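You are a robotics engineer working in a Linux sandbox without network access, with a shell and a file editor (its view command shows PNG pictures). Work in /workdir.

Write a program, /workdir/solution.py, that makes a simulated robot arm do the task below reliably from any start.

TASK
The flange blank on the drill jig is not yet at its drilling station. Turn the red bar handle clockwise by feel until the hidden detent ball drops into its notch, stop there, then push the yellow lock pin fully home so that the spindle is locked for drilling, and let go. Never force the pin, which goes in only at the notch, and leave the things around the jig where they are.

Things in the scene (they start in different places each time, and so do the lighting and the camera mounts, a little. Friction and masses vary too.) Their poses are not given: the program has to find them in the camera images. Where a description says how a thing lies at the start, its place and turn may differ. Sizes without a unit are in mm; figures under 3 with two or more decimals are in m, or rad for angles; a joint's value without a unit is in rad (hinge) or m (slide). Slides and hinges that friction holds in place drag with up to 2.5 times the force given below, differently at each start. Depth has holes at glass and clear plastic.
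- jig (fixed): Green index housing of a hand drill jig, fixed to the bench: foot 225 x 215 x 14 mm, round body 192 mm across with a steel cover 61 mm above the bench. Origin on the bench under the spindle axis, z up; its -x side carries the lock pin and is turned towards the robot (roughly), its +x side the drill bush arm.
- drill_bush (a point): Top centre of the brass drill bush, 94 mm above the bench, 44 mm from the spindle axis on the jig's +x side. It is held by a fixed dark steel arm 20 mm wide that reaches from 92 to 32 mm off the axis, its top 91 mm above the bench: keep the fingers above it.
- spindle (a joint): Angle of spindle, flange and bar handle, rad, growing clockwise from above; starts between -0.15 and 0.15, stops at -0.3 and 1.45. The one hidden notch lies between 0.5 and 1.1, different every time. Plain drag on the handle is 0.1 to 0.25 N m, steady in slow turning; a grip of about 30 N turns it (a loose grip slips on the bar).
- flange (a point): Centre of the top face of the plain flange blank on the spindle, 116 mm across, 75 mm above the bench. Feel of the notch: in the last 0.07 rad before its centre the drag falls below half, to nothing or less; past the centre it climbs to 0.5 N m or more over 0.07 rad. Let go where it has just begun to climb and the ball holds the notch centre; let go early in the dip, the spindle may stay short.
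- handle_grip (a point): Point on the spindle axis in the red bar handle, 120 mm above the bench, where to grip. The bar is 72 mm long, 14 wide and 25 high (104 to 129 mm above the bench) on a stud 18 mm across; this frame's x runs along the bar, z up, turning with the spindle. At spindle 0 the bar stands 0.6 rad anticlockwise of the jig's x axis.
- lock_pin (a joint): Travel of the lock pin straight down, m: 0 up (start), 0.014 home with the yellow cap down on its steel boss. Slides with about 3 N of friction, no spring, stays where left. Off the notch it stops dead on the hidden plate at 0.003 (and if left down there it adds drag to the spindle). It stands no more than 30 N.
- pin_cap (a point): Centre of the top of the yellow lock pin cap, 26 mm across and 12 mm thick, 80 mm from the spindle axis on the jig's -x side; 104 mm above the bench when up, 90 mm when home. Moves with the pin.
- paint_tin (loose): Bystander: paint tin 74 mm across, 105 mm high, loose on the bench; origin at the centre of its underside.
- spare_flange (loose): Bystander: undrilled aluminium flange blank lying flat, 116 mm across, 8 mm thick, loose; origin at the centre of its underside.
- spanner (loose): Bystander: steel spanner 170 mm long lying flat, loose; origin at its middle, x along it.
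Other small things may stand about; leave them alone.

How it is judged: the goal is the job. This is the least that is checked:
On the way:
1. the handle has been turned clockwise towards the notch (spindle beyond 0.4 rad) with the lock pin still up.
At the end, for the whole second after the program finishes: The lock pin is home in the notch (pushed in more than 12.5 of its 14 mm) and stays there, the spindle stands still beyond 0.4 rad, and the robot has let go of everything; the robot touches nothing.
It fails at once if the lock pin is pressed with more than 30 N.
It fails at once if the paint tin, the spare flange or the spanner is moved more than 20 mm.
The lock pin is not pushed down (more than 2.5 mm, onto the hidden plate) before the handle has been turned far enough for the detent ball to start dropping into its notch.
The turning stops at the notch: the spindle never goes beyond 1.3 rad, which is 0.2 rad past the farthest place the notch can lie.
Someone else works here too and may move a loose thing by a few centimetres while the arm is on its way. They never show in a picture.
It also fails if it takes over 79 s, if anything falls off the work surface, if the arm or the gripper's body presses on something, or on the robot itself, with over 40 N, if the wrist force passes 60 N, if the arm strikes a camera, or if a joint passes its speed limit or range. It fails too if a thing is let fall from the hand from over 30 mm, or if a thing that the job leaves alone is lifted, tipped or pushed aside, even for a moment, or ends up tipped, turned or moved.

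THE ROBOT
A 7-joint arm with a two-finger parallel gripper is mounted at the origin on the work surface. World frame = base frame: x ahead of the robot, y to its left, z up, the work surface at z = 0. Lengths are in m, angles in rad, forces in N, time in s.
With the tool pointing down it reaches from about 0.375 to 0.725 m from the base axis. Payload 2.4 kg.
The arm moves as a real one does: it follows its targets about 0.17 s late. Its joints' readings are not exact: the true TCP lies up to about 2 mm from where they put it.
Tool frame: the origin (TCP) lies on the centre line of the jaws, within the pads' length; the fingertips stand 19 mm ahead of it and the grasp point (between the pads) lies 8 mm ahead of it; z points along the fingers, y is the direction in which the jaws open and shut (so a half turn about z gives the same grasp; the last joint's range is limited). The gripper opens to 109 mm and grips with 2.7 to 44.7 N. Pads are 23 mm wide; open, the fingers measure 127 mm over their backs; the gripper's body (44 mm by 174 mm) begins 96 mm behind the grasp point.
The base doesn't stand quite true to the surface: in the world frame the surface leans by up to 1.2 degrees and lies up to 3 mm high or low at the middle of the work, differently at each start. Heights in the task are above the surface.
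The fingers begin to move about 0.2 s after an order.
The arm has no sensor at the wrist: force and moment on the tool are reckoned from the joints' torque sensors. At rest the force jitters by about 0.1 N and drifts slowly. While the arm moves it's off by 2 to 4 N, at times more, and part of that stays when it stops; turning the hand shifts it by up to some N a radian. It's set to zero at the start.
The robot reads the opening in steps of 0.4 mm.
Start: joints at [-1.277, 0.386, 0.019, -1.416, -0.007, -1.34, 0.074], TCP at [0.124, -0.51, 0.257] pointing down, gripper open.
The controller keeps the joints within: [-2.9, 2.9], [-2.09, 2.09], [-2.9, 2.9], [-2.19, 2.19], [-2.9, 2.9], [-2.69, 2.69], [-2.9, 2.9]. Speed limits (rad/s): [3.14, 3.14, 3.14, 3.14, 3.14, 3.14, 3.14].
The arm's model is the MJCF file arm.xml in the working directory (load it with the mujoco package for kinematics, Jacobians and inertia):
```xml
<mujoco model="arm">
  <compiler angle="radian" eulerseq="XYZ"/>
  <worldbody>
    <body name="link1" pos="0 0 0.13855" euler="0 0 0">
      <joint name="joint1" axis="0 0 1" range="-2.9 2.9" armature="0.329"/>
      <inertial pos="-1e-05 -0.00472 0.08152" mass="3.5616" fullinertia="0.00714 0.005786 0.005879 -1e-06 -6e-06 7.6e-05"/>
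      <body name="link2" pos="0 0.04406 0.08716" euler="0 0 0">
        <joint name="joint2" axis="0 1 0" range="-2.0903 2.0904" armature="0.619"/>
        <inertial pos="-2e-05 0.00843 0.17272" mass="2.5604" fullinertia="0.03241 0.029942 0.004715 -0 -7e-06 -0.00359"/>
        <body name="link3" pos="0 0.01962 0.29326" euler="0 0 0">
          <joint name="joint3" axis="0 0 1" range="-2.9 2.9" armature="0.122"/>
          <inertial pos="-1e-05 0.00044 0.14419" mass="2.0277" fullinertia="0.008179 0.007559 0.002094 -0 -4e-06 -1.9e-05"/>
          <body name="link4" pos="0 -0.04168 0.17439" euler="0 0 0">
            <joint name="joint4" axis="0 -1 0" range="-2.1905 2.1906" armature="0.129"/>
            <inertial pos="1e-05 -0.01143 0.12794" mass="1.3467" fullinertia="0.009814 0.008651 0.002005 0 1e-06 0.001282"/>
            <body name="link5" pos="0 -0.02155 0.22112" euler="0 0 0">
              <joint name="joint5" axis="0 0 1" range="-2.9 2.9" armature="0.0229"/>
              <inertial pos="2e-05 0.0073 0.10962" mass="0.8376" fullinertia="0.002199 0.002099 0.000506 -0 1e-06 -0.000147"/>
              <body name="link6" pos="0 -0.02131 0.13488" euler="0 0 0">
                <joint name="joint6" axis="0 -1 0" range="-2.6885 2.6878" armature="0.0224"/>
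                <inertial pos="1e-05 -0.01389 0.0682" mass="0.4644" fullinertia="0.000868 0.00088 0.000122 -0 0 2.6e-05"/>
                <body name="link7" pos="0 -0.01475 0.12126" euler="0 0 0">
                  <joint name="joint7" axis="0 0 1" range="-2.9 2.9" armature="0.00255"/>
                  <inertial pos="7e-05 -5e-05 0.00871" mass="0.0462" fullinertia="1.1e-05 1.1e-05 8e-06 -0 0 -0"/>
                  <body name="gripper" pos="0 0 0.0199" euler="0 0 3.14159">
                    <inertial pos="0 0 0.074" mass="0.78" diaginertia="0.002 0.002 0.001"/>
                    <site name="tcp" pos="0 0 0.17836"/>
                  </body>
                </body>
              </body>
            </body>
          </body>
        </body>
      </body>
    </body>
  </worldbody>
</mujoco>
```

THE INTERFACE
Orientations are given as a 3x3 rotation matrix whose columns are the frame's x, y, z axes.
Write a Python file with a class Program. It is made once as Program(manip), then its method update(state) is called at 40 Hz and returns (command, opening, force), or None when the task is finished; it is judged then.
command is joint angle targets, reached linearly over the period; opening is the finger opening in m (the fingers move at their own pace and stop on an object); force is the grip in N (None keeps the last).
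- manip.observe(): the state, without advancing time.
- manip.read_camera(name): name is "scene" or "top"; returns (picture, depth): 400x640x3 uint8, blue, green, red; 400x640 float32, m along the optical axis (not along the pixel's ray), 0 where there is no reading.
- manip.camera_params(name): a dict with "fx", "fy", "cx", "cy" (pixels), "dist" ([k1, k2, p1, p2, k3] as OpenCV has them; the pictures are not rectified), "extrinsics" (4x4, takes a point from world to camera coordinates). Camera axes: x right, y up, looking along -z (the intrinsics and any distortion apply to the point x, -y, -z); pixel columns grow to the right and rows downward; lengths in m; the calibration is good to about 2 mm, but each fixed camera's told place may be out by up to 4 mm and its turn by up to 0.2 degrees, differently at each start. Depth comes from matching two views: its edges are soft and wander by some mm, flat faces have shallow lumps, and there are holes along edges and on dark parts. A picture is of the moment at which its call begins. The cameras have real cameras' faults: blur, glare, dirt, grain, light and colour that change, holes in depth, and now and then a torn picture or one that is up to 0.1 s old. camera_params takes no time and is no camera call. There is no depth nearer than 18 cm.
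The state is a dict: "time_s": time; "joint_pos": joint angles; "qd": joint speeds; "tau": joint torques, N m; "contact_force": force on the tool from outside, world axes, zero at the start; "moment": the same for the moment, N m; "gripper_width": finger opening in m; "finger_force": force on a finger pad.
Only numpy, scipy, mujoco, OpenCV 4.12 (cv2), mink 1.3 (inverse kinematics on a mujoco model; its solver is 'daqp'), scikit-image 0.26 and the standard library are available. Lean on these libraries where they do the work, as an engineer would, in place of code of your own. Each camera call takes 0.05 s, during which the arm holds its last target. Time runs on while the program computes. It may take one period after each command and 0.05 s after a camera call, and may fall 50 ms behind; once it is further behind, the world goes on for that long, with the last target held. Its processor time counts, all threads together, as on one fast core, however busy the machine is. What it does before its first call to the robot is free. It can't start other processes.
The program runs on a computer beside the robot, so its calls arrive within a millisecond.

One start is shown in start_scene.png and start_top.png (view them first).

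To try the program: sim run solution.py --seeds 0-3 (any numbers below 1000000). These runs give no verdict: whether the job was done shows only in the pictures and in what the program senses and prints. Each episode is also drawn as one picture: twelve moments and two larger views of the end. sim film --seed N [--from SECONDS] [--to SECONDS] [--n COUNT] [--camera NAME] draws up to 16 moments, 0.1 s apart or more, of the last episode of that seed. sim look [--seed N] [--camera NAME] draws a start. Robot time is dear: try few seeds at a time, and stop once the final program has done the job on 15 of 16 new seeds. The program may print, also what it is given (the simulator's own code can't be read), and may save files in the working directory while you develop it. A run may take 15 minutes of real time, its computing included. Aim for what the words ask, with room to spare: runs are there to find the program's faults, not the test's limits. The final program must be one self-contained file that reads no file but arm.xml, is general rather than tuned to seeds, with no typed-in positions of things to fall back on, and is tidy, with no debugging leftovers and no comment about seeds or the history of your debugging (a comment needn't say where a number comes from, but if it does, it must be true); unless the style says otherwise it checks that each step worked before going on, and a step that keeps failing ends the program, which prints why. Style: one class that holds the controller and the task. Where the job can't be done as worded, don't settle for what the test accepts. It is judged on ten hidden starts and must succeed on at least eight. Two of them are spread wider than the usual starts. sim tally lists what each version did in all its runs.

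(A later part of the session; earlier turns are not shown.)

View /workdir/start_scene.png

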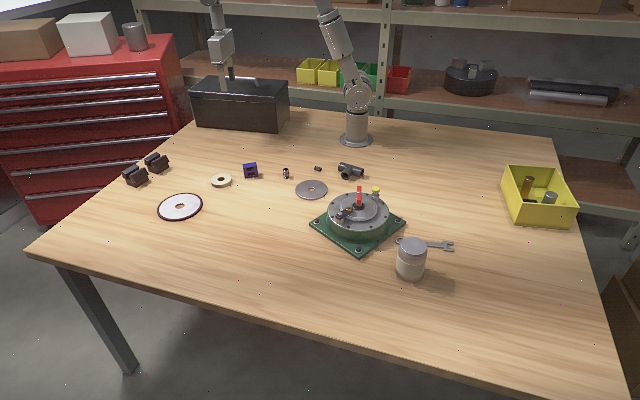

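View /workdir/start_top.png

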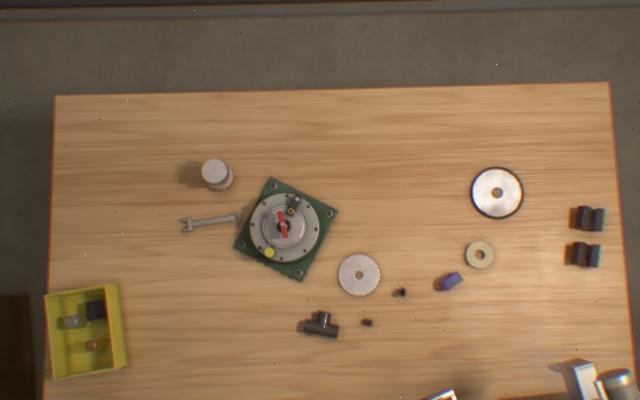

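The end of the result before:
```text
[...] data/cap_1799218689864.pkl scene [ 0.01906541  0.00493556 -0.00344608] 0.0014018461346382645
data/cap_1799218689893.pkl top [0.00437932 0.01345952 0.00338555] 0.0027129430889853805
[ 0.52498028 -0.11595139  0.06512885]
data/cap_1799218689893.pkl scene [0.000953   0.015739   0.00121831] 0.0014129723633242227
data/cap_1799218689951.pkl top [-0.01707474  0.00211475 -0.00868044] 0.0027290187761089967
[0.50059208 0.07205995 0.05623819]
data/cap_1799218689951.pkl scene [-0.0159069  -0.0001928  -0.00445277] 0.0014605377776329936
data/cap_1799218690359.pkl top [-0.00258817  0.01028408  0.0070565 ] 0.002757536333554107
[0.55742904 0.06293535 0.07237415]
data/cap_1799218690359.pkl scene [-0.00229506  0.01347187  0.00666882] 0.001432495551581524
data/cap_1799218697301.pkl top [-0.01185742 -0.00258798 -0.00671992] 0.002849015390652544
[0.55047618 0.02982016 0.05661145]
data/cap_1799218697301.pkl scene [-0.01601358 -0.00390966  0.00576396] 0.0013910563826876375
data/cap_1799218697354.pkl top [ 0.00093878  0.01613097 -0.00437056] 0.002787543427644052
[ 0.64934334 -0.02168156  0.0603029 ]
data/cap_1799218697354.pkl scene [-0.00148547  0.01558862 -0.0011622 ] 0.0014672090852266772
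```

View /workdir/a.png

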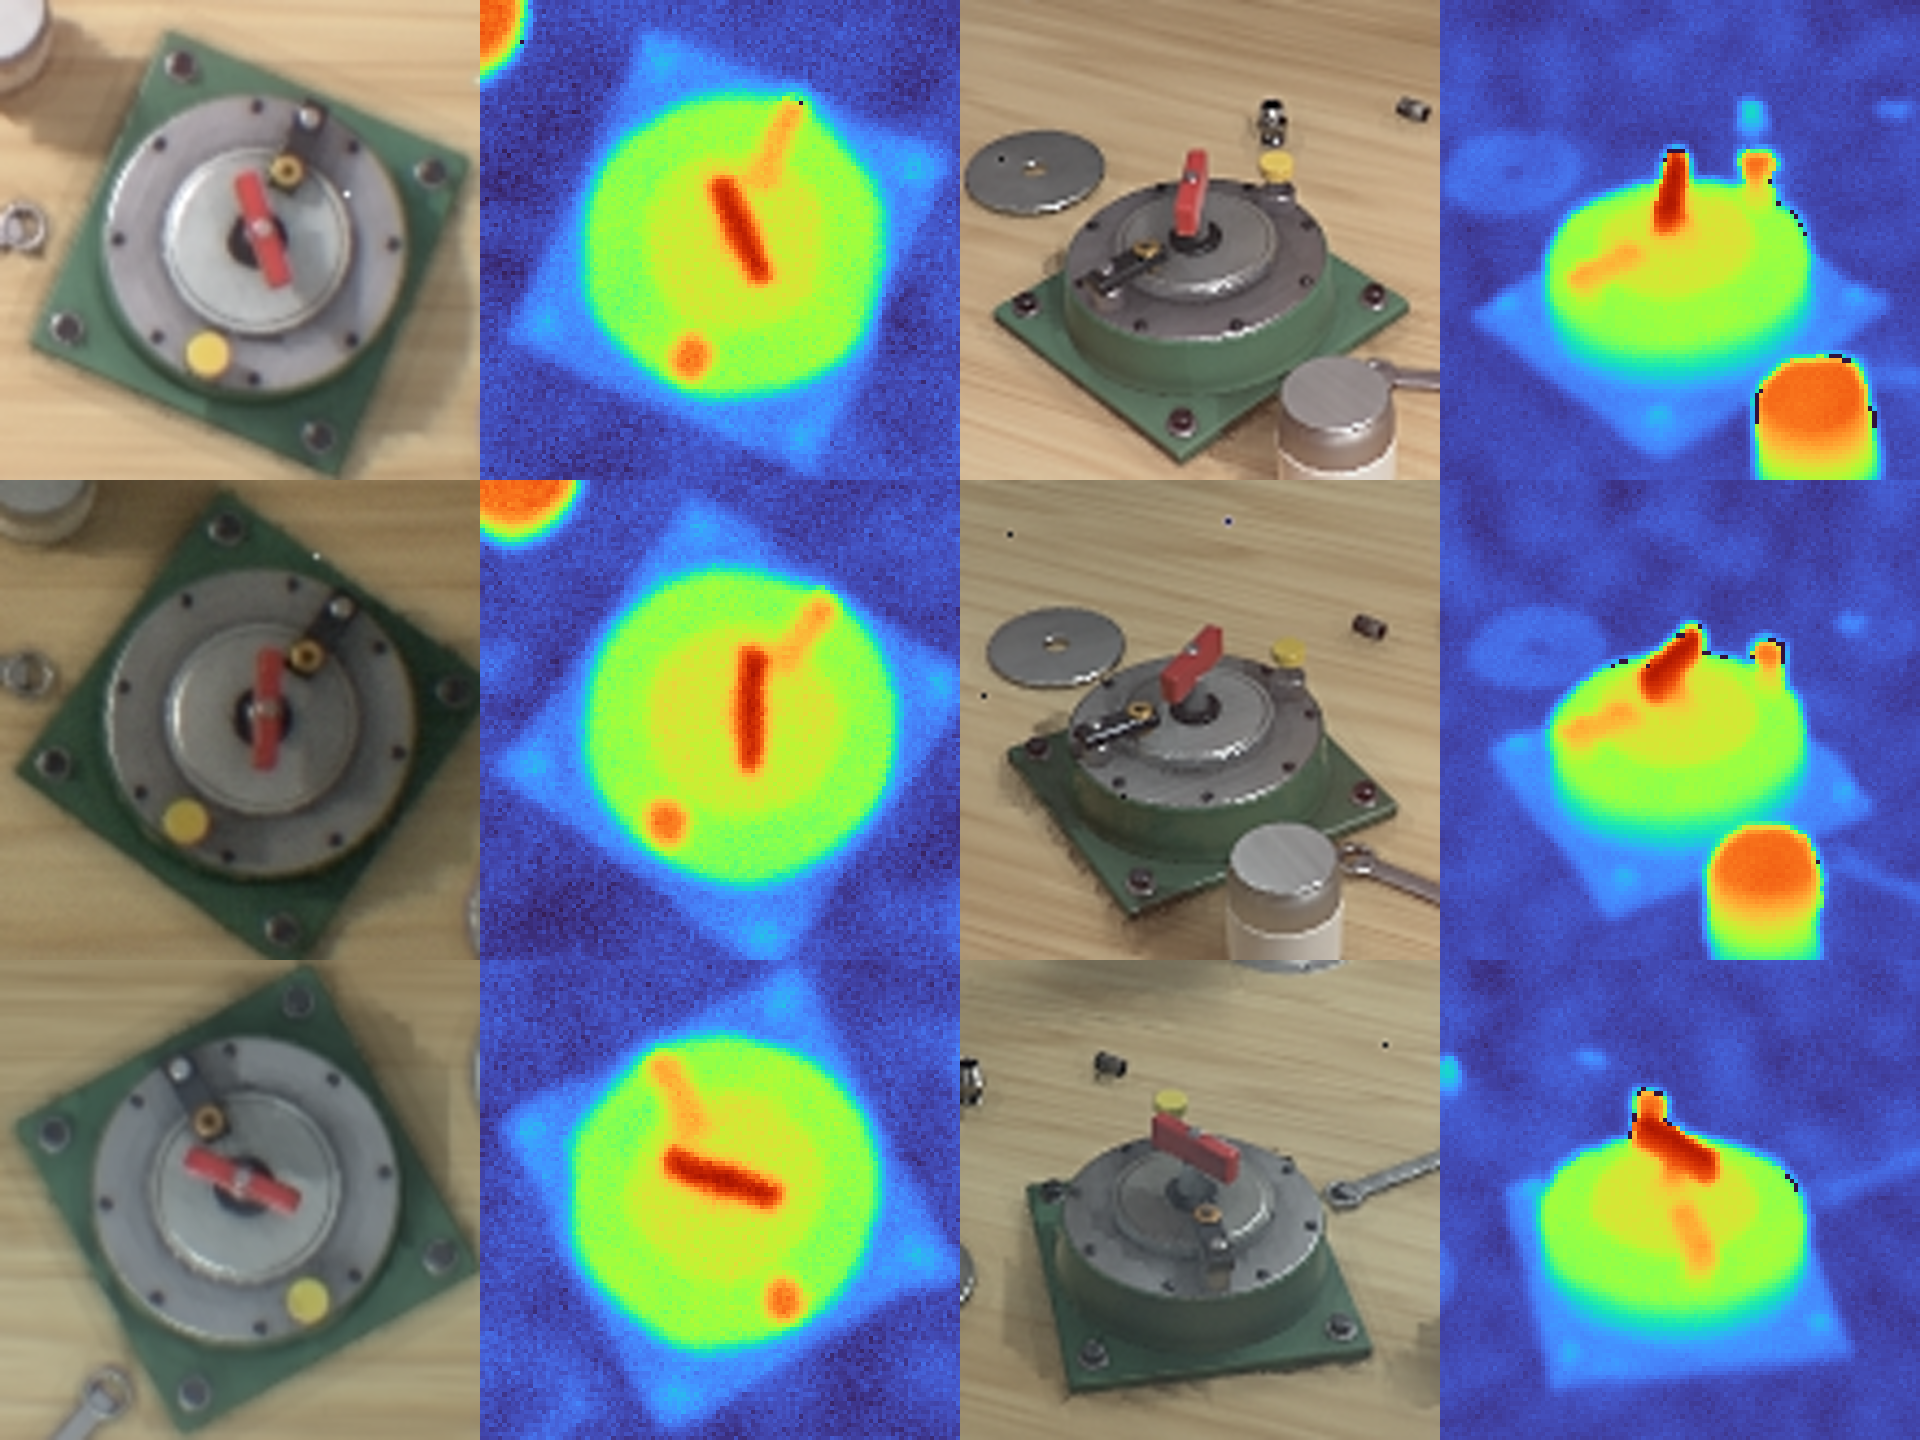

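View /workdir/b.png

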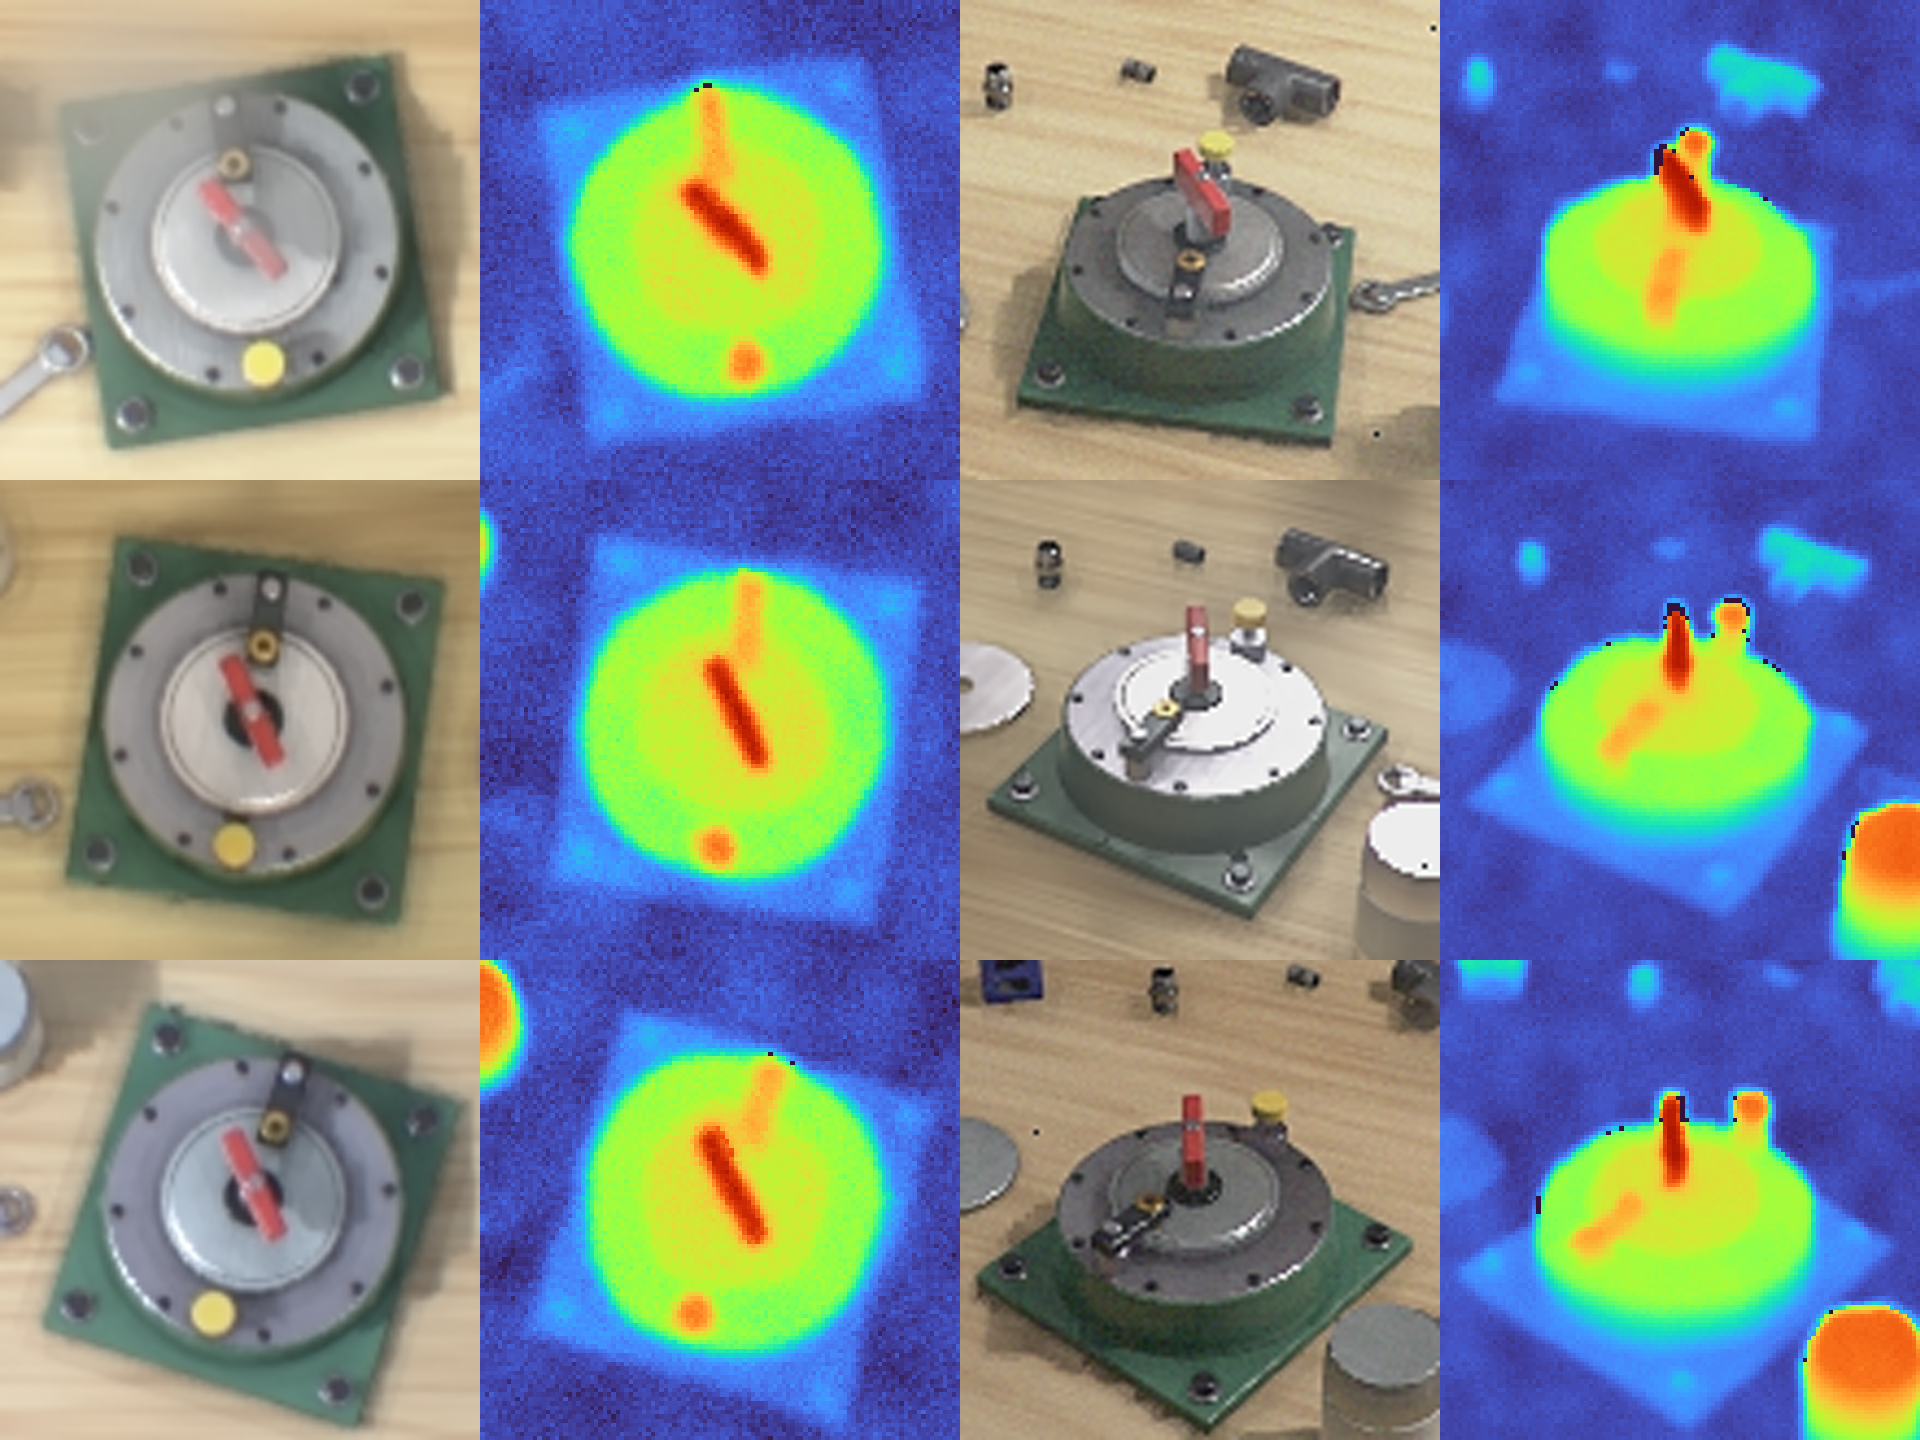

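```bash
cd /workdir; cat > solution.py <<'E'
"""Index the drill jig by feel and lock it with its pin.

The top camera finds the jig, a touch on the bar gives its true height, the wrist
moment finds the notch, and the pin is pressed under a force limit.
"""
import cv2
import mink
import mujoco
import numpy as np
from scipy.optimize import least_squares

DT = 0.025
TIP = 0.019                 # fingertips ahead of the TCP

# The jig, m and rad; heights are above the bench.
BODY_RADIUS = 0.096
BAR_LENGTH, BAR_WIDTH = 0.072, 0.014
BAR_BOTTOM, BAR_TOP = 0.104, 0.129
BAR_ANGLE = 0.6             # from the jig's x axis at spindle 0
CAP_OFFSET, CAP_DIAMETER, CAP_THICKNESS = 0.080, 0.026, 0.012
CAP_UP, CAP_HOME = 0.104, 0.090

GRIP_HEIGHT = 0.107         # fingertips while turning, clear of the drill bush
HOVER_HEIGHT = 0.150        # fingertips while moving over the jig
GRIP_OPENING = 0.050
GRIP_FORCE = 36.0
TURN_SPEED = 0.10


class Program:
    def __init__(self, manip):
        self.manip = manip
        self.model = mujoco.MjModel.from_xml_path("arm.xml")
        self.target = mink.Configuration(self.model)
        self.actual = mink.Configuration(self.model)
        self.tool_task = mink.FrameTask("tcp", "site", position_cost=1.0, orientation_cost=0.5)
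        self.elbow_task = mink.PostureTask(self.model, cost=[0, 0, 0.02, 0, 0, 0, 0])
        self.elbow_task.set_target(np.zeros(7))
        self.limits = [mink.ConfigurationLimit(self.model)]
        self.state = None
        self.command = None
        self.opening, self.grip = 0.109, 10.0
        self.steps = self.run()

    def update(self, state):
        self.state = state
        if self.command is None:
            self.command = np.array(state["joint_pos"])
        try:
            next(self.steps)
        except StopIteration:
            return None
        return self.command.copy(), self.opening, self.grip

    # ---------------------------------------------------------------- vision

    def look(self, frames=5):
        """Median picture and world point cloud of the top camera (NaN at holes)."""
        self.camera = cam = self.manip.camera_params("top")
        self.intrinsics = np.array([[cam["fx"], 0, cam["cx"]], [0, cam["fy"], cam["cy"]], [0, 0, 1]])
        pictures, depths = zip(*(self.manip.read_camera("top") for _ in range(frames)))
        picture = np.median(pictures, axis=0).astype(np.float32)
        depth = np.ma.median(np.ma.masked_equal(depths, 0), axis=0).filled(np.nan)
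        pixels = np.indices(depth.shape, dtype=float)[::-1].reshape(2, -1).T
        rays = cv2.undistortPoints(pixels[:, None].copy(), self.intrinsics, np.array(cam["dist"]))
        rays = np.c_[rays[:, 0, 0], -rays[:, 0, 1], -np.ones(len(pixels))].reshape(*depth.shape, 3)
        pose = np.linalg.inv(cam["extrinsics"])
        return picture, (rays * depth[..., None]) @ pose[:3, :3].T + pose[:3, 3]

    def fit_bench(self, points):
        """Set the bench frame: z along the surface's normal, origin on the surface."""
        flat = points[np.abs(points[:, 2]) < 0.03][::5]
        if len(flat) < 1000:
            raise RuntimeError("the bench does not show in the depth picture")
        design = np.c_[flat[:, :2], np.ones(len(flat))]
        a, b, c = least_squares(lambda w: design @ w - flat[:, 2], np.zeros(3), lambda w: design,
                                loss="cauchy", f_scale=0.004).x
        normal = np.array([-a, -b, 1.0]) / np.linalg.norm([a, b, 1.0])
        x_axis = np.array([1.0, 0.0, a]) / np.hypot(1.0, a)
        self.bench_axes = np.column_stack([x_axis, np.cross(normal, x_axis), normal])
        self.bench_origin = np.array([0.0, 0.0, c])

    @staticmethod
    def find_body(points):
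        """Rough centre of the round housing: a raised disc with a low ring around it."""
        cell, half = 0.004, 0.9
        raised = points[(points[:, 2] > 0.04) & (points[:, 2] < 0.14)]
        bins = np.arange(-half, half + cell, cell)
        grid = np.histogram2d(raised[:, 0], raised[:, 1], [bins, bins])[0] > 0
        radius = cell * np.hypot(*np.mgrid[-30:31, -30:31])
        disc, ring = radius < BODY_RADIUS, (radius >= BODY_RADIUS) & (radius < 0.12)
        score = cv2.filter2D(grid.astype(np.float32), -1, disc / disc.sum() - ring / ring.sum())
        best = np.unravel_index(score.argmax(), score.shape)
        if score[best] < 0.55:
            raise RuntimeError("no round jig housing in view")
        return bins[list(best)] + cell / 2

    def find_blob(self, image, centre, height, radius):
        """Centre, direction, length and width of the strongest patch of `image`
        within `radius` of `centre`, on the plane `height` above the bench."""
        cell = 0.001
        n = round(radius / cell)
        offsets = cell * np.moveaxis(np.mgrid[-n:n + 1, -n:n + 1], 0, -1)
        plane = np.dstack([centre + offsets, np.full(offsets.shape[:2], height)])
        world = plane.reshape(-1, 3) @ self.bench_axes.T + self.bench_origin
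        extrinsics = np.asarray(self.camera["extrinsics"])
        local = (world @ extrinsics[:3, :3].T + extrinsics[:3, 3]) * [1, -1, -1]
        pixels = cv2.projectPoints(local, np.zeros(3), np.zeros(3), self.intrinsics,
                                   np.array(self.camera["dist"]))[0]
        pixels = pixels.reshape(offsets.shape).astype(np.float32)
        patch = cv2.remap(image.astype(np.float32), pixels, None, cv2.INTER_LINEAR)
        inside = np.linalg.norm(offsets, axis=-1) <= radius
        ground, peak = np.percentile(patch[inside], [40, 98])
        mask = (inside & (patch >= (ground + peak) / 2)).astype(np.uint8)
        # Closing bridges the screw head in the middle of the bar.
        mask = cv2.morphologyEx(np.pad(mask, 8), cv2.MORPH_CLOSE, np.ones((13, 13), np.uint8))[8:-8, 8:-8]
        _, labels, stats, _ = cv2.connectedComponentsWithStats(mask)
        blob = offsets[labels == 1 + stats[1:, cv2.CC_STAT_AREA].argmax()]
        variances, axes = np.linalg.eigh(np.cov(blob.T, bias=True))
        width, length = np.sqrt(12 * np.abs(variances))
        return centre + blob.mean(axis=0), np.arctan2(axes[1, 1], axes[0, 1]), length, width

    def find_part(self, name, images, centre, height, radius, size):
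        """Centre and direction of the blob of the right size in the first image that has one."""
        for image in images:
            middle, angle, *seen = self.find_blob(image, centre, height, radius)
            if np.all(np.abs(np.subtract(seen, size)) < 0.008):
                return middle, angle
        raise RuntimeError(f"the {name} does not show on the jig")

    def locate_jig(self):
        """Set the spindle axis, the bar's direction and the pin's place in the bench frame."""
        picture, cloud = self.look()
        reach = np.linalg.norm(cloud[..., :2], axis=-1)
        near = (reach > 0.2) & (reach < 0.9) & (cloud[..., 0] > 0.1)
        self.fit_bench(cloud[near])
        cloud = (cloud - self.bench_origin) @ self.bench_axes
        body = self.find_body(cloud[near])

        # Colour has the sharper outline; height takes over where glare has spoilt it.
        blue, green, red = np.moveaxis(picture, -1, 0)
        redness = red - green - np.maximum(green - blue, 0)
        yellowness = np.minimum(red, green) - blue
        heights = np.nan_to_num(cloud[..., 2])
        axis, bar = self.find_part("red bar", [redness, np.maximum(heights, 0.09)], body,
                                   (BAR_BOTTOM + BAR_TOP) / 2, 0.05, (BAR_LENGTH, BAR_WIDTH))
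        if self.direction(bar - BAR_ANGLE) @ axis < 0:
            bar += np.pi
        expected = axis - CAP_OFFSET * self.direction(bar - BAR_ANGLE)
        pin, _ = self.find_part("yellow cap", [yellowness * (heights > 0.055), np.maximum(heights, 0.06)],
                                expected, CAP_UP - CAP_THICKNESS / 2, 0.035, [0.87 * CAP_DIAMETER] * 2)
        jig = np.arctan2(*(axis - pin)[::-1])
        spindle = self.wrap(jig + BAR_ANGLE - bar)
        if abs(np.linalg.norm(axis - pin) - CAP_OFFSET) > 0.007 or abs(spindle) > 0.28:
            raise RuntimeError("the bar and the cap as seen do not fit the jig")
        self.axis, self.pin, self.jig_yaw, self.spindle = axis, pin, jig, spindle

    @staticmethod
    def direction(angle):
        return np.array([np.cos(angle), np.sin(angle)])

    @staticmethod
    def wrap(angle):
        return (angle + np.pi) % (2 * np.pi) - np.pi

    def run(self):
        yield
E
cat > tv.py <<'E'
import pickle,glob,time,numpy as np,solution,sys
class M:
    def __init__(s,d): s.d=d;s.i=0
    def camera_params(s,n): return s.d[n+'_p']
    def read_camera(s,n): s.i+=1; return s.d[n][s.i%len(s.d[n])]
class P(solution.Program):
    def find_part(s,name,images,c,h,r,size):
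        for im in images: 
            m,a,l,w=s.find_blob(im,c,h,r); print('   ',name,np.round(m*1e3,1),round(a%np.pi,3),round(l*1e3,1),round(w*1e3,1))
        return super().find_part(name,images,c,h,r,size)
for f in sorted(glob.glob('data/cap*')):
    p=P(M(pickle.load(open(f,'rb'))));t=time.process_time();p.locate_jig()
    print(f,p.axis,np.linalg.norm(p.axis-p.pin),p.jig_yaw,p.spindle,p.bench_axes[:,2],time.process_time()-t)
E
python tv.py
```

```text
    red bar [ 591.1 -136.8] 0.323 70.1 14.9
    red bar [ 590.8 -135. ] 0.416 60.7 14.4
    yellow cap [ 515.7 -105.2] 3.141 22.2 21.1
    yellow cap [ 514.2 -107.1] 2.839 25.5 22.0
data/cap_1799218689864.pkl [ 0.59106298 -0.13680329] 0.08171885568947043 -0.39685836041252565 -0.12031161945538482 [-0.01922318 -0.00242726  0.99981227] 0.2552890200000001
    red bar [ 528.7 -125. ] 3.078 69.3 14.9
    red bar [ 530.8 -126.1] 3.108 67.4 13.7
    yellow cap [463.4 -76.2] 2.494 21.9 21.7
    yellow cap [463.6 -76.4] 0.26 24.4 21.5
data/cap_1799218689893.pkl [ 0.52872371 -0.12504398] 0.08155213028340293 -0.6422662173376169 0.021362942663675 [-0.00450921 -0.01446989  0.99988514] 0.4502892700000001
    red bar [509.7  72.4] 1.179 70.8 14.5
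    red bar [510.7  73.1] 1.246 65.6 14.9
    yellow cap [439.1  30.9] 0.55 22.1 20.3
    yellow cap [440.2  34.1] 0.114 23.5 20.8
data/cap_1799218689951.pkl [0.50972239 0.07237791] 0.0819393717848929 0.5307226655100239 -0.04805188716243958 [ 0.01673931 -0.0023859   0.99985704] 0.42707041
    red bar [576.3  76. ] 0.699 30.1 14.7
    red bar [563.6  61.6] 0.775 61.9 14.5
Traceback (most recent call last):
  File "/workdir/tv.py", line 12, in <module>
    p=P(M(pickle.load(open(f,'rb'))));t=time.process_time();p.locate_jig()
                                                            ~~~~~~~~~~~~^^
  File "/workdir/solution.py", line 145, in locate_jig
    axis, bar = self.find_part("red bar", [redness, np.maximum(heights, 0.09)], body,
                ~~~~~~~~~~~~~~^^^^^^^^^^^^^^^^^^^^^^^^^^^^^^^^^^^^^^^^^^^^^^^^^^^^^^^
  File "/workdir/tv.py", line 10, in find_part
    return super().find_part(name,images,c,h,r,size)
           ~~~~~~~~~~~~~~~~~^^^^^^^^^^^^^^^^^^^^^^^^
  File "/workdir/solution.py", line 129, in find_part
    raise RuntimeError(f"the {name} does not show on the jig")
RuntimeError: the red bar does not show on the jig
```

```bash
cd /workdir; python - <<'E'
s=open('solution.py').read()
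a=s.index('    def find_blob'); b=s.index('    def locate_jig')
s=s[:a]+'''    def pixels_of(self, points):
        """Where points of the bench frame show in the top camera."""
        world = points.reshape(-1, 3) @ self.bench_axes.T + self.bench_origin
        extrinsics = np.asarray(self.camera["extrinsics"])
        local = (world @ extrinsics[:3, :3].T + extrinsics[:3, 3]) * [1, -1, -1]
        pixels = cv2.projectPoints(local, np.zeros(3), np.zeros(3), self.intrinsics,
                                   np.array(self.camera["dist"]))[0]
        return pixels.reshape(*points.shape[:-1], 2).astype(np.float32)

    @staticmethod
    def grid(half):
        """Square grid of (x, y) offsets, 1 mm apart."""
        n = round(half / 0.001)
        return 0.001 * np.moveaxis(np.mgrid[-n:n + 1, -n:n + 1], 0, -1)

    def find_part(self, name, images, templates, centre, height):
        """Place and index of the best template within 20 mm of `centre`, on the plane
        `height` above the bench, from the first image that gives a good match."""
        shifts = self.grid(0.020)
        plane = centre + self.grid(0.020 + 0.001 * (len(templates[0]) // 2))
        pixels = self.pixels_of(np.dstack([plane, np.full(plane.shape[:2], height)]))
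        for image in images:
            patch = cv2.remap(image.astype(np.float32), pixels, None, cv2.INTER_LINEAR)
            scores = np.array([cv2.matchTemplate(patch, t.astype(np.float32), cv2.TM_CCOEFF_NORMED)
                               for t in templates])
            index, row, column = np.unravel_index(scores.argmax(), scores.shape)
            if scores.max() > 0.7:
                return centre + shifts[row, column], index
        raise RuntimeError(f"the {name} does not show on the jig")

    def find_bar(self, images, centre):
        angles = np.arange(0, np.pi, 0.02)
        offsets = self.grid(0.045)
        templates = [self.soft_edge(np.abs(offsets @ self.direction(a)) - BAR_LENGTH / 2)
                     * self.soft_edge(np.abs(offsets @ self.direction(a + np.pi / 2)) - BAR_WIDTH / 2)
                     for a in angles]
        axis, index = self.find_part("red bar", images, templates, centre, (BAR_BOTTOM + BAR_TOP) / 2)
        return axis, angles[index]

    def find_cap(self, images, centre):
        disc = self.soft_edge(np.linalg.norm(self.grid(0.017), axis=-1) - CAP_DIAMETER / 2)
        return self.find_part("yellow cap", images, [disc], centre, CAP_UP - CAP_THICKNESS / 2)[0]

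    @staticmethod
    def soft_edge(distance):
        """1 inside an outline and 0 outside, blurred as the camera blurs it."""
        return np.clip(0.5 - distance / 0.006, 0, 1)

'''+s[b:]
a=s.index('        axis, bar = self.find_part'); b=s.index('        if self.direction(bar')
s=s[:a]+'        axis, bar = self.find_bar([redness, np.maximum(heights, 0.085)], body)\n'+s[b:]
a=s.index('        pin, _ = self.find_part'); b=s.index('        jig = np.arctan2')
s=s[:a]+'        pin = self.find_cap([yellowness * (heights > 0.04), np.maximum(heights, 0.06)], expected)\n'+s[b:]
open('solution.py','w').write(s)
E
cat > tv.py <<'E'
import pickle,glob,time,numpy as np,solution,sys,cv2
class M:
    def __init__(s,d): s.d=d;s.i=0
    def camera_params(s,n): return s.d[n+'_p']
    def read_camera(s,n): s.i+=1; return s.d[n][s.i%len(s.d[n])]
mt=cv2.matchTemplate; sc=[]
def m2(*a):
    r=mt(*a); sc.append(r.max()); return r
cv2.matchTemplate=m2
class P(solution.Program):
    def find_part(s,name,images,t,c,h):
        for im in images: 
            sc.clear()
            try: m,i=super().find_part(name,[im],t,c,h); print('   ',name,np.round(m*1e3,1),np.round((m-c)*1e3),i*.02,round(max(sc),3))
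            except RuntimeError: print('   fail',max(sc))
        return super().find_part(name,images,t,c,h)
for f in sorted(glob.glob('data/cap*')):
    p=P(M(pickle.load(open(f,'rb'))));t=time.process_time();p.locate_jig()
    print(f,p.axis,np.linalg.norm(p.axis-p.pin),p.jig_yaw,p.spindle,time.process_time()-t)
E
python tv.py
```

```text
    red bar [ 591. -137.] [1. 1.] 0.32 0.943
    red bar [ 590. -135.] [0. 3.] 0.42 0.954
    yellow cap [ 516.1 -104.9] [ 2. 10.] 0.0 0.973
    yellow cap [ 514.1 -106.9] [0. 8.] 0.0 0.952
data/cap_1799218689864.pkl [ 0.591 -0.137] 0.08147779634626312 -0.4050623829044516 -0.12506238290445149 0.7886805899999999
    red bar [ 528. -125.] [ 2. -3.] 3.08 0.934
    red bar [ 529. -126.] [ 3. -4.] 3.1 0.973
    yellow cap [463.9 -75.9] [-1.  0.] 0.0 0.973
    yellow cap [463.9 -76.9] [-1. -1.] 0.0 0.961
data/cap_1799218689893.pkl [ 0.528 -0.125] 0.08079135077195283 -0.653988124473708 0.0076045291160848905 0.7810354500000003
    red bar [510.  72.] [ 0. -2.] 1.18 0.935
    red bar [510.  72.] [ 0. -2.] 1.26 0.965
    yellow cap [439.1  31.2] [-4.  3.] 0.0 0.969
    yellow cap [440.1  34.2] [-3.  6.] 0.0 0.959
data/cap_1799218689951.pkl [0.51  0.072] 0.08183693913072278 0.5225189437451567 -0.057481056254843566 0.7696358399999998
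    red bar [561.  63.] [3. 1.] 0.7000000000000001 0.906
    red bar [563.  61.] [ 5. -1.] 0.78 0.953
    yellow cap [481.4  49. ] [ 0. -6.] 0.0 0.967
    yellow cap [482.4  48. ] [ 1. -7.] 0.0 0.96
data/cap_1799218690359.pkl [0.561 0.063] 0.0808198000491275 0.17393568946499555 0.0739356894649954 0.7599340200000002
    red bar [552.  25.] [ 2. -1.] 0.4 0.947
    red bar [552.  22.] [ 2. -4.] 0.4 0.981
    yellow cap [472.6  37.9] [-1. -3.] 0.0 0.963
    yellow cap [471.6  36.9] [-2. -4.] 0.0 0.958
data/cap_1799218697301.pkl [0.552 0.025] 0.08044531915327933 -0.16097142619735852 0.039028573802641464 0.7593460599999995
    red bar [653. -25.] [-1.  1.] 0.4 0.948
    red bar [653. -23.] [-1.  3.] 0.44 0.969
    yellow cap [ 5.756e+02 -1.000e-01] [1. 9.] 0.0 0.974
    yellow cap [ 5.756e+02 -1.000e-01] [1. 9.] 0.0 0.968
data/cap_1799218697354.pkl [ 0.653 -0.025] 0.08130973609531819 -0.31115357303747665 -0.11115357303747686 0.7746930599999997
```

```bash
cd /workdir; python - <<'E'
s=open('solution.py').read()
a=s.index('    def run(self)')
s=s[:a]+'''    # ---------------------------------------------------------------- motion
    # A pose is (x, y, z, yaw): the fingertips in the bench frame, the tool normal to the bench.

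    def pose_at(self, joints):
        self.actual.update(joints)
        frame = self.actual.get_transform_frame_to_world("tcp", "site").as_matrix()
        tips = (frame[:3, 3] + TIP * frame[:3, 2] - self.bench_origin) @ self.bench_axes
        x_axis = frame[:3, 0] @ self.bench_axes
        return np.append(tips, np.arctan2(x_axis[1], x_axis[0]))

    def measured(self):
        pose = self.pose_at(self.state["joint_pos"])
        pose[3] = self.pose[3] + self.wrap(pose[3] - self.pose[3])
        return pose

    def force(self):
        return self.state["contact_force"] @ self.bench_axes

    def drag(self):
        """Moment that resists clockwise turning."""
        return self.state["moment"] @ self.bench_axes[:, 2]

    def solve(self, pose, joints, iterations):
        c, s = self.direction(pose[3])
        rotation = self.bench_axes @ [[c, s, 0], [s, -c, 0], [0, 0, -1]]
        position = self.bench_origin + self.bench_axes @ (pose[:3] + [0, 0, TIP])
        self.tool_task.set_target(mink.SE3.from_rotation_and_translation(mink.SO3.from_matrix(rotation), position))
        self.target.update(joints)
        for _ in range(iterations):
            velocity = mink.solve_ik(self.target, [self.tool_task, self.elbow_task], DT, "daqp",
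                                     damping=1e-2 if iterations > 2 else 1e-6, limits=self.limits)
            self.target.integrate_inplace(velocity, DT)
        if np.linalg.norm(self.tool_task.compute_error(self.target)) > 0.003:
            raise RuntimeError("the jig is out of reach")
        return self.target.q

    def aim(self, pose):
        self.command = self.solve(pose, self.command, 2)
        self.pose = np.array(pose)

    @staticmethod
    def ramp(duration):
        """Minimum-jerk fractions from 0 to 1, one for each period."""
        t = np.linspace(0, 1, int(duration / DT) + 2)[1:]
        return t ** 3 * (10 - 15 * t + 6 * t * t)

    def move(self, xy=None, z=None, yaw=None, speed=0.06):
        start, goal = self.pose.copy(), self.pose.copy()
        for part, value in ((slice(2), xy), (2, z), (3, yaw)):
            if value is not None:
                goal[part] = value
        duration = 0.3 + max(np.linalg.norm((goal - start)[:3]) / speed, abs(goal[3] - start[3]) / 0.8)
        for fraction in self.ramp(duration):
            self.aim(start + fraction * (goal - start))
            yield

    def wait(self, duration):
        for _ in range(round(duration / DT)):
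            yield

    def average(self, read, duration=0.25):
        samples = []
        for _ in self.wait(duration):
            samples.append(read())
            yield
        return np.mean(samples, axis=0)

    def set_jaws(self, opening, grip):
        """Order the fingers and wait until they have stopped."""
        self.opening, self.grip = opening, grip
        yield from self.wait(0.4)
        for _ in range(20):
            before = self.state["gripper_width"]
            yield from self.wait(0.15)
            if abs(self.state["gripper_width"] - before) < 0.0005:
                return

    def press(self, lowest, limit, speed):
        """Go down until the tool feels `limit` N; return the fingertips' height there,
        or None if nothing was felt above `lowest`."""
        yield from self.wait(0.3)
        zero = (yield from self.average(self.force))[2]
        while self.force()[2] - zero < limit:
            if self.measured()[2] < lowest or self.pose[2] < lowest - 0.01:
                return None
            self.aim(self.pose - [0, 0, speed * DT, 0])
            yield
        return self.measured()[2]

    # ------------------------------------------------------------------ task

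    def swing_to_jig(self):
        """Swing over the bar at the starting height, the wrist half way through its turn near zero."""
        start = self.command.copy()
        guess = start.copy()
        guess[0] = np.arctan2(self.axis[1], self.axis[0])
        *_, height, neutral = self.pose_at(guess)
        bar = self.jig_yaw + BAR_ANGLE - self.spindle
        yaw = bar + np.pi * round((neutral - bar + 0.5) / np.pi)
        self.pose = np.array([*self.axis, max(height, HOVER_HEIGHT), yaw])
        goal = self.solve(self.pose, guess, 100)
        self.opening = 0.0
        for fraction in self.ramp(1.0 + np.abs(goal - start).max() / 0.8):
            self.command = start + fraction * (goal - start)
            yield

    def run(self):
        self.locate_jig()
        self.ph='swing'
        yield from self.swing_to_jig()
        yield from self.move(z=BAR_TOP + 0.016, speed=0.08)
        self.ph='touch'
        top = yield from self.press(BAR_TOP - 0.016, 7.0, 0.008)
        print('top',top,self.axis,self.spindle)
        self.dz=top-BAR_TOP
        self.ph='up'
        yield from self.move(z=top + 0.008)
        yield from self.set_jaws(GRIP_OPENING, 10)
        self.ph='down'
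        yield from self.move(z=GRIP_HEIGHT+self.dz,speed=0.03)
        yield from self.wait(0.3)
        f0=yield from self.average(self.force)
        m0=yield from self.average(self.drag)
        self.ph='grip'
        self.opening,self.grip=0.0,10
        for i in range(100):
            if i==60: self.grip=GRIP_FORCE
            f=self.force()-f0
            self.aim(self.pose+np.append(np.clip(f*0.0004,-0.005,0.005)*DT,0))
            yield
        self.ph='turn'
        y0=self.pose[3];ms=[]
        while self.spindle+y0-self.pose[3]<1.22:
            f=self.force()-f0
            self.aim(self.pose+np.append(np.clip(f*0.0004,-0.005,0.005)*DT,-TURN_SPEED*DT))
            ms.append(self.drag()-m0)
            yield
        self.ph='end'
        yield from self.wait(0.5)
        yield from self.set_jaws(GRIP_OPENING, 10)
        yield from self.move(z=HOVER_HEIGHT+self.dz)
'''
open('solution.py','w').write(s)
E
cat > mk.py <<'E'
# builds a logging copy of solution.py
import sys
s=open('solution.py').read()
s+='''
import pickle,time
_P=Program
class Program(_P):
    ph=''
    def __init__(s,m):
        super().__init__(m); s.log=[]
    def update(s,st):
        r=super().update(st)
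        if hasattr(s,'pose'):
            g=s.steps;n=[]
            while g is not None and hasattr(g,'gi_code'): n.append(g.gi_code.co_name); g=g.gi_yieldfrom
            s.log.append((s.ph or '/'.join(n[2:3]),np.r_[st['time_s'],s.pose,s.measured(),s.force(),s.drag(),st['gripper_width'],st['finger_force'],st['tau'][6],st['joint_pos']]))
        if r is None:
            n='data/log_%d.pkl'%int(time.time()*1000); pickle.dump(s.log,open(n,'wb')); print(n)
        return r
'''
s+=open(sys.argv[1]).read() if len(sys.argv)>1 else ''
open('dbg.py','w').write(s)
E
cat > pl.py <<'E'
import pickle,sys,numpy as np,cv2
def plot(x,ys,title,w=900,h=200,marks=()):
    im=np.full((h,w,3),255,'u1');lo=min(y.min() for y in ys);hi=max(y.max() for y in ys)+1e-9
    X=lambda v:(50+(v-x.min())/(np.ptp(x)+1e-9)*(w-55));Y=lambda v:(h-15-(v-lo)/(hi-lo)*(h-30))
    for v in np.linspace(lo,hi,5): cv2.line(im,(50,int(Y(v))),(w,int(Y(v))),(225,)*3);cv2.putText(im,'%.3g'%v,(0,int(Y(v))),0,.38,0)
    for v in np.linspace(x.min(),x.max(),11): cv2.line(im,(int(X(v)),0),(int(X(v)),h),(225,)*3);cv2.putText(im,'%.3g'%v,(int(X(v))-15,h-2),0,.38,0)
    for y,c in zip(ys,[(0,0,220),(0,150,0),(220,0,0),(0,0,0)]): cv2.polylines(im,[np.c_[X(x),Y(y)].astype('i4')],False,c,1,cv2.LINE_AA)
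    for v,n in marks: cv2.putText(im,'|'+n[:7],(int(X(v)),24),0,.38,0)
    cv2.putText(im,title,(60,11),0,.42,0);return im
if __name__=='__main__':
  cols=[]
  for f in sys.argv[1:]:
    L=pickle.load(open(f,'rb'));ph=np.array([l[0] for l in L]);A=np.array([l[1] for l in L]);t=A[:,0]
    mk=[(t[i],ph[i]) for i in range(1,len(t)) if ph[i]!=ph[i-1]]
    k=np.array(['turn' in p for p in ph]); k0=np.argmax(k); s=t>t[0]+3.2
    cols.append(np.vstack([plot(t,A[:,9:12].T,'F '+f,marks=mk),plot(t,[A[:,12],-A[:,15]],'Mz,-tau7'),plot(t[s],((A[s,5:8]-A[s,1:4])*1e3).T.clip(-5,5),'meas-cmd mm'),plot(t,((A[:,1:4]-A[k0,1:4])*1e3).T.clip(-20,20),'cmd mm'),plot(t,[A[:,13].clip(0,.05)*1e3,A[:,14]],'width, ff'),plot(A[k0,8]-A[k,8],[A[k,12],(A[k,8]-A[k,4])*10],'Mz vs angle; lag*10',h=300)]))
  cv2.imwrite('a.png',np.hstack(cols))
E
python mk.py; sim run dbg.py --seeds 0-1; python pl.py $(ls data/log*|tail -2)
```

View /workdir/a.png

```text
seed 0: ran (29.25 s, 0.25 s of it while the program computed)
  peaks (forces smoothed over 0.04 s; joint_speed as a share of its limit): {'wrist_N': 11.29, 'joint_speed': 0.31}
  printed:
    top 0.12442570921163343 [0.561 0.063] 0.0739356894649954
    data/log_1799218891778.pkl
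seed 1: ran (29.11 s, 0.26 s of it while the program computed)
  peaks (forces smoothed over 0.04 s; joint_speed as a share of its limit): {'wrist_N': 11.73, 'joint_speed': 0.3}
  printed:
    top 0.13738178399162504 [0.509 0.072] -0.057481056254843566
    data/log_1799218892386.pkl
seed 0 drawn, picture: /workdir/pics/film_8_0.png
seed 1 drawn, picture: /workdir/pics/film_8_1.png
2 run
```

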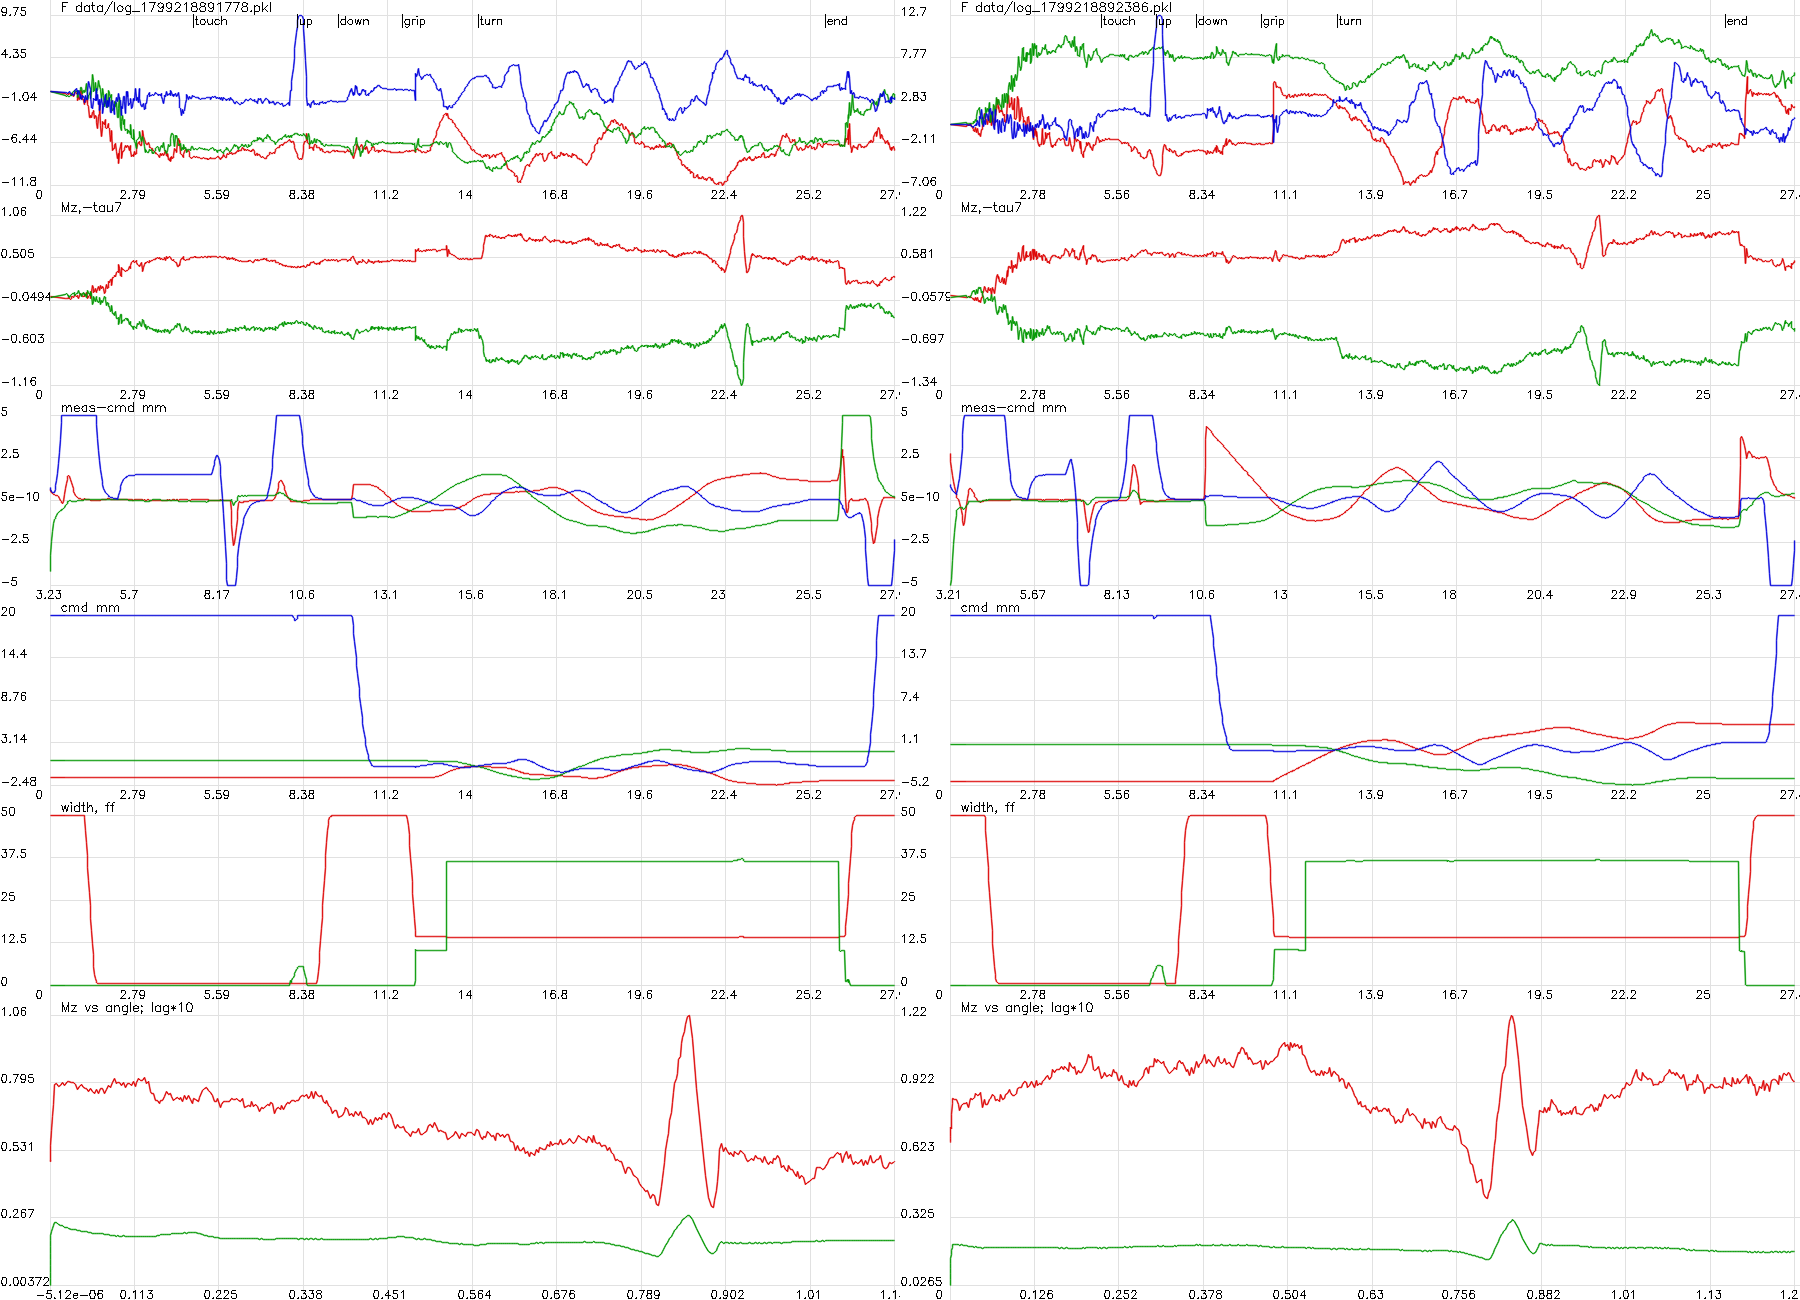

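View /workdir/pics/film_8_1.png

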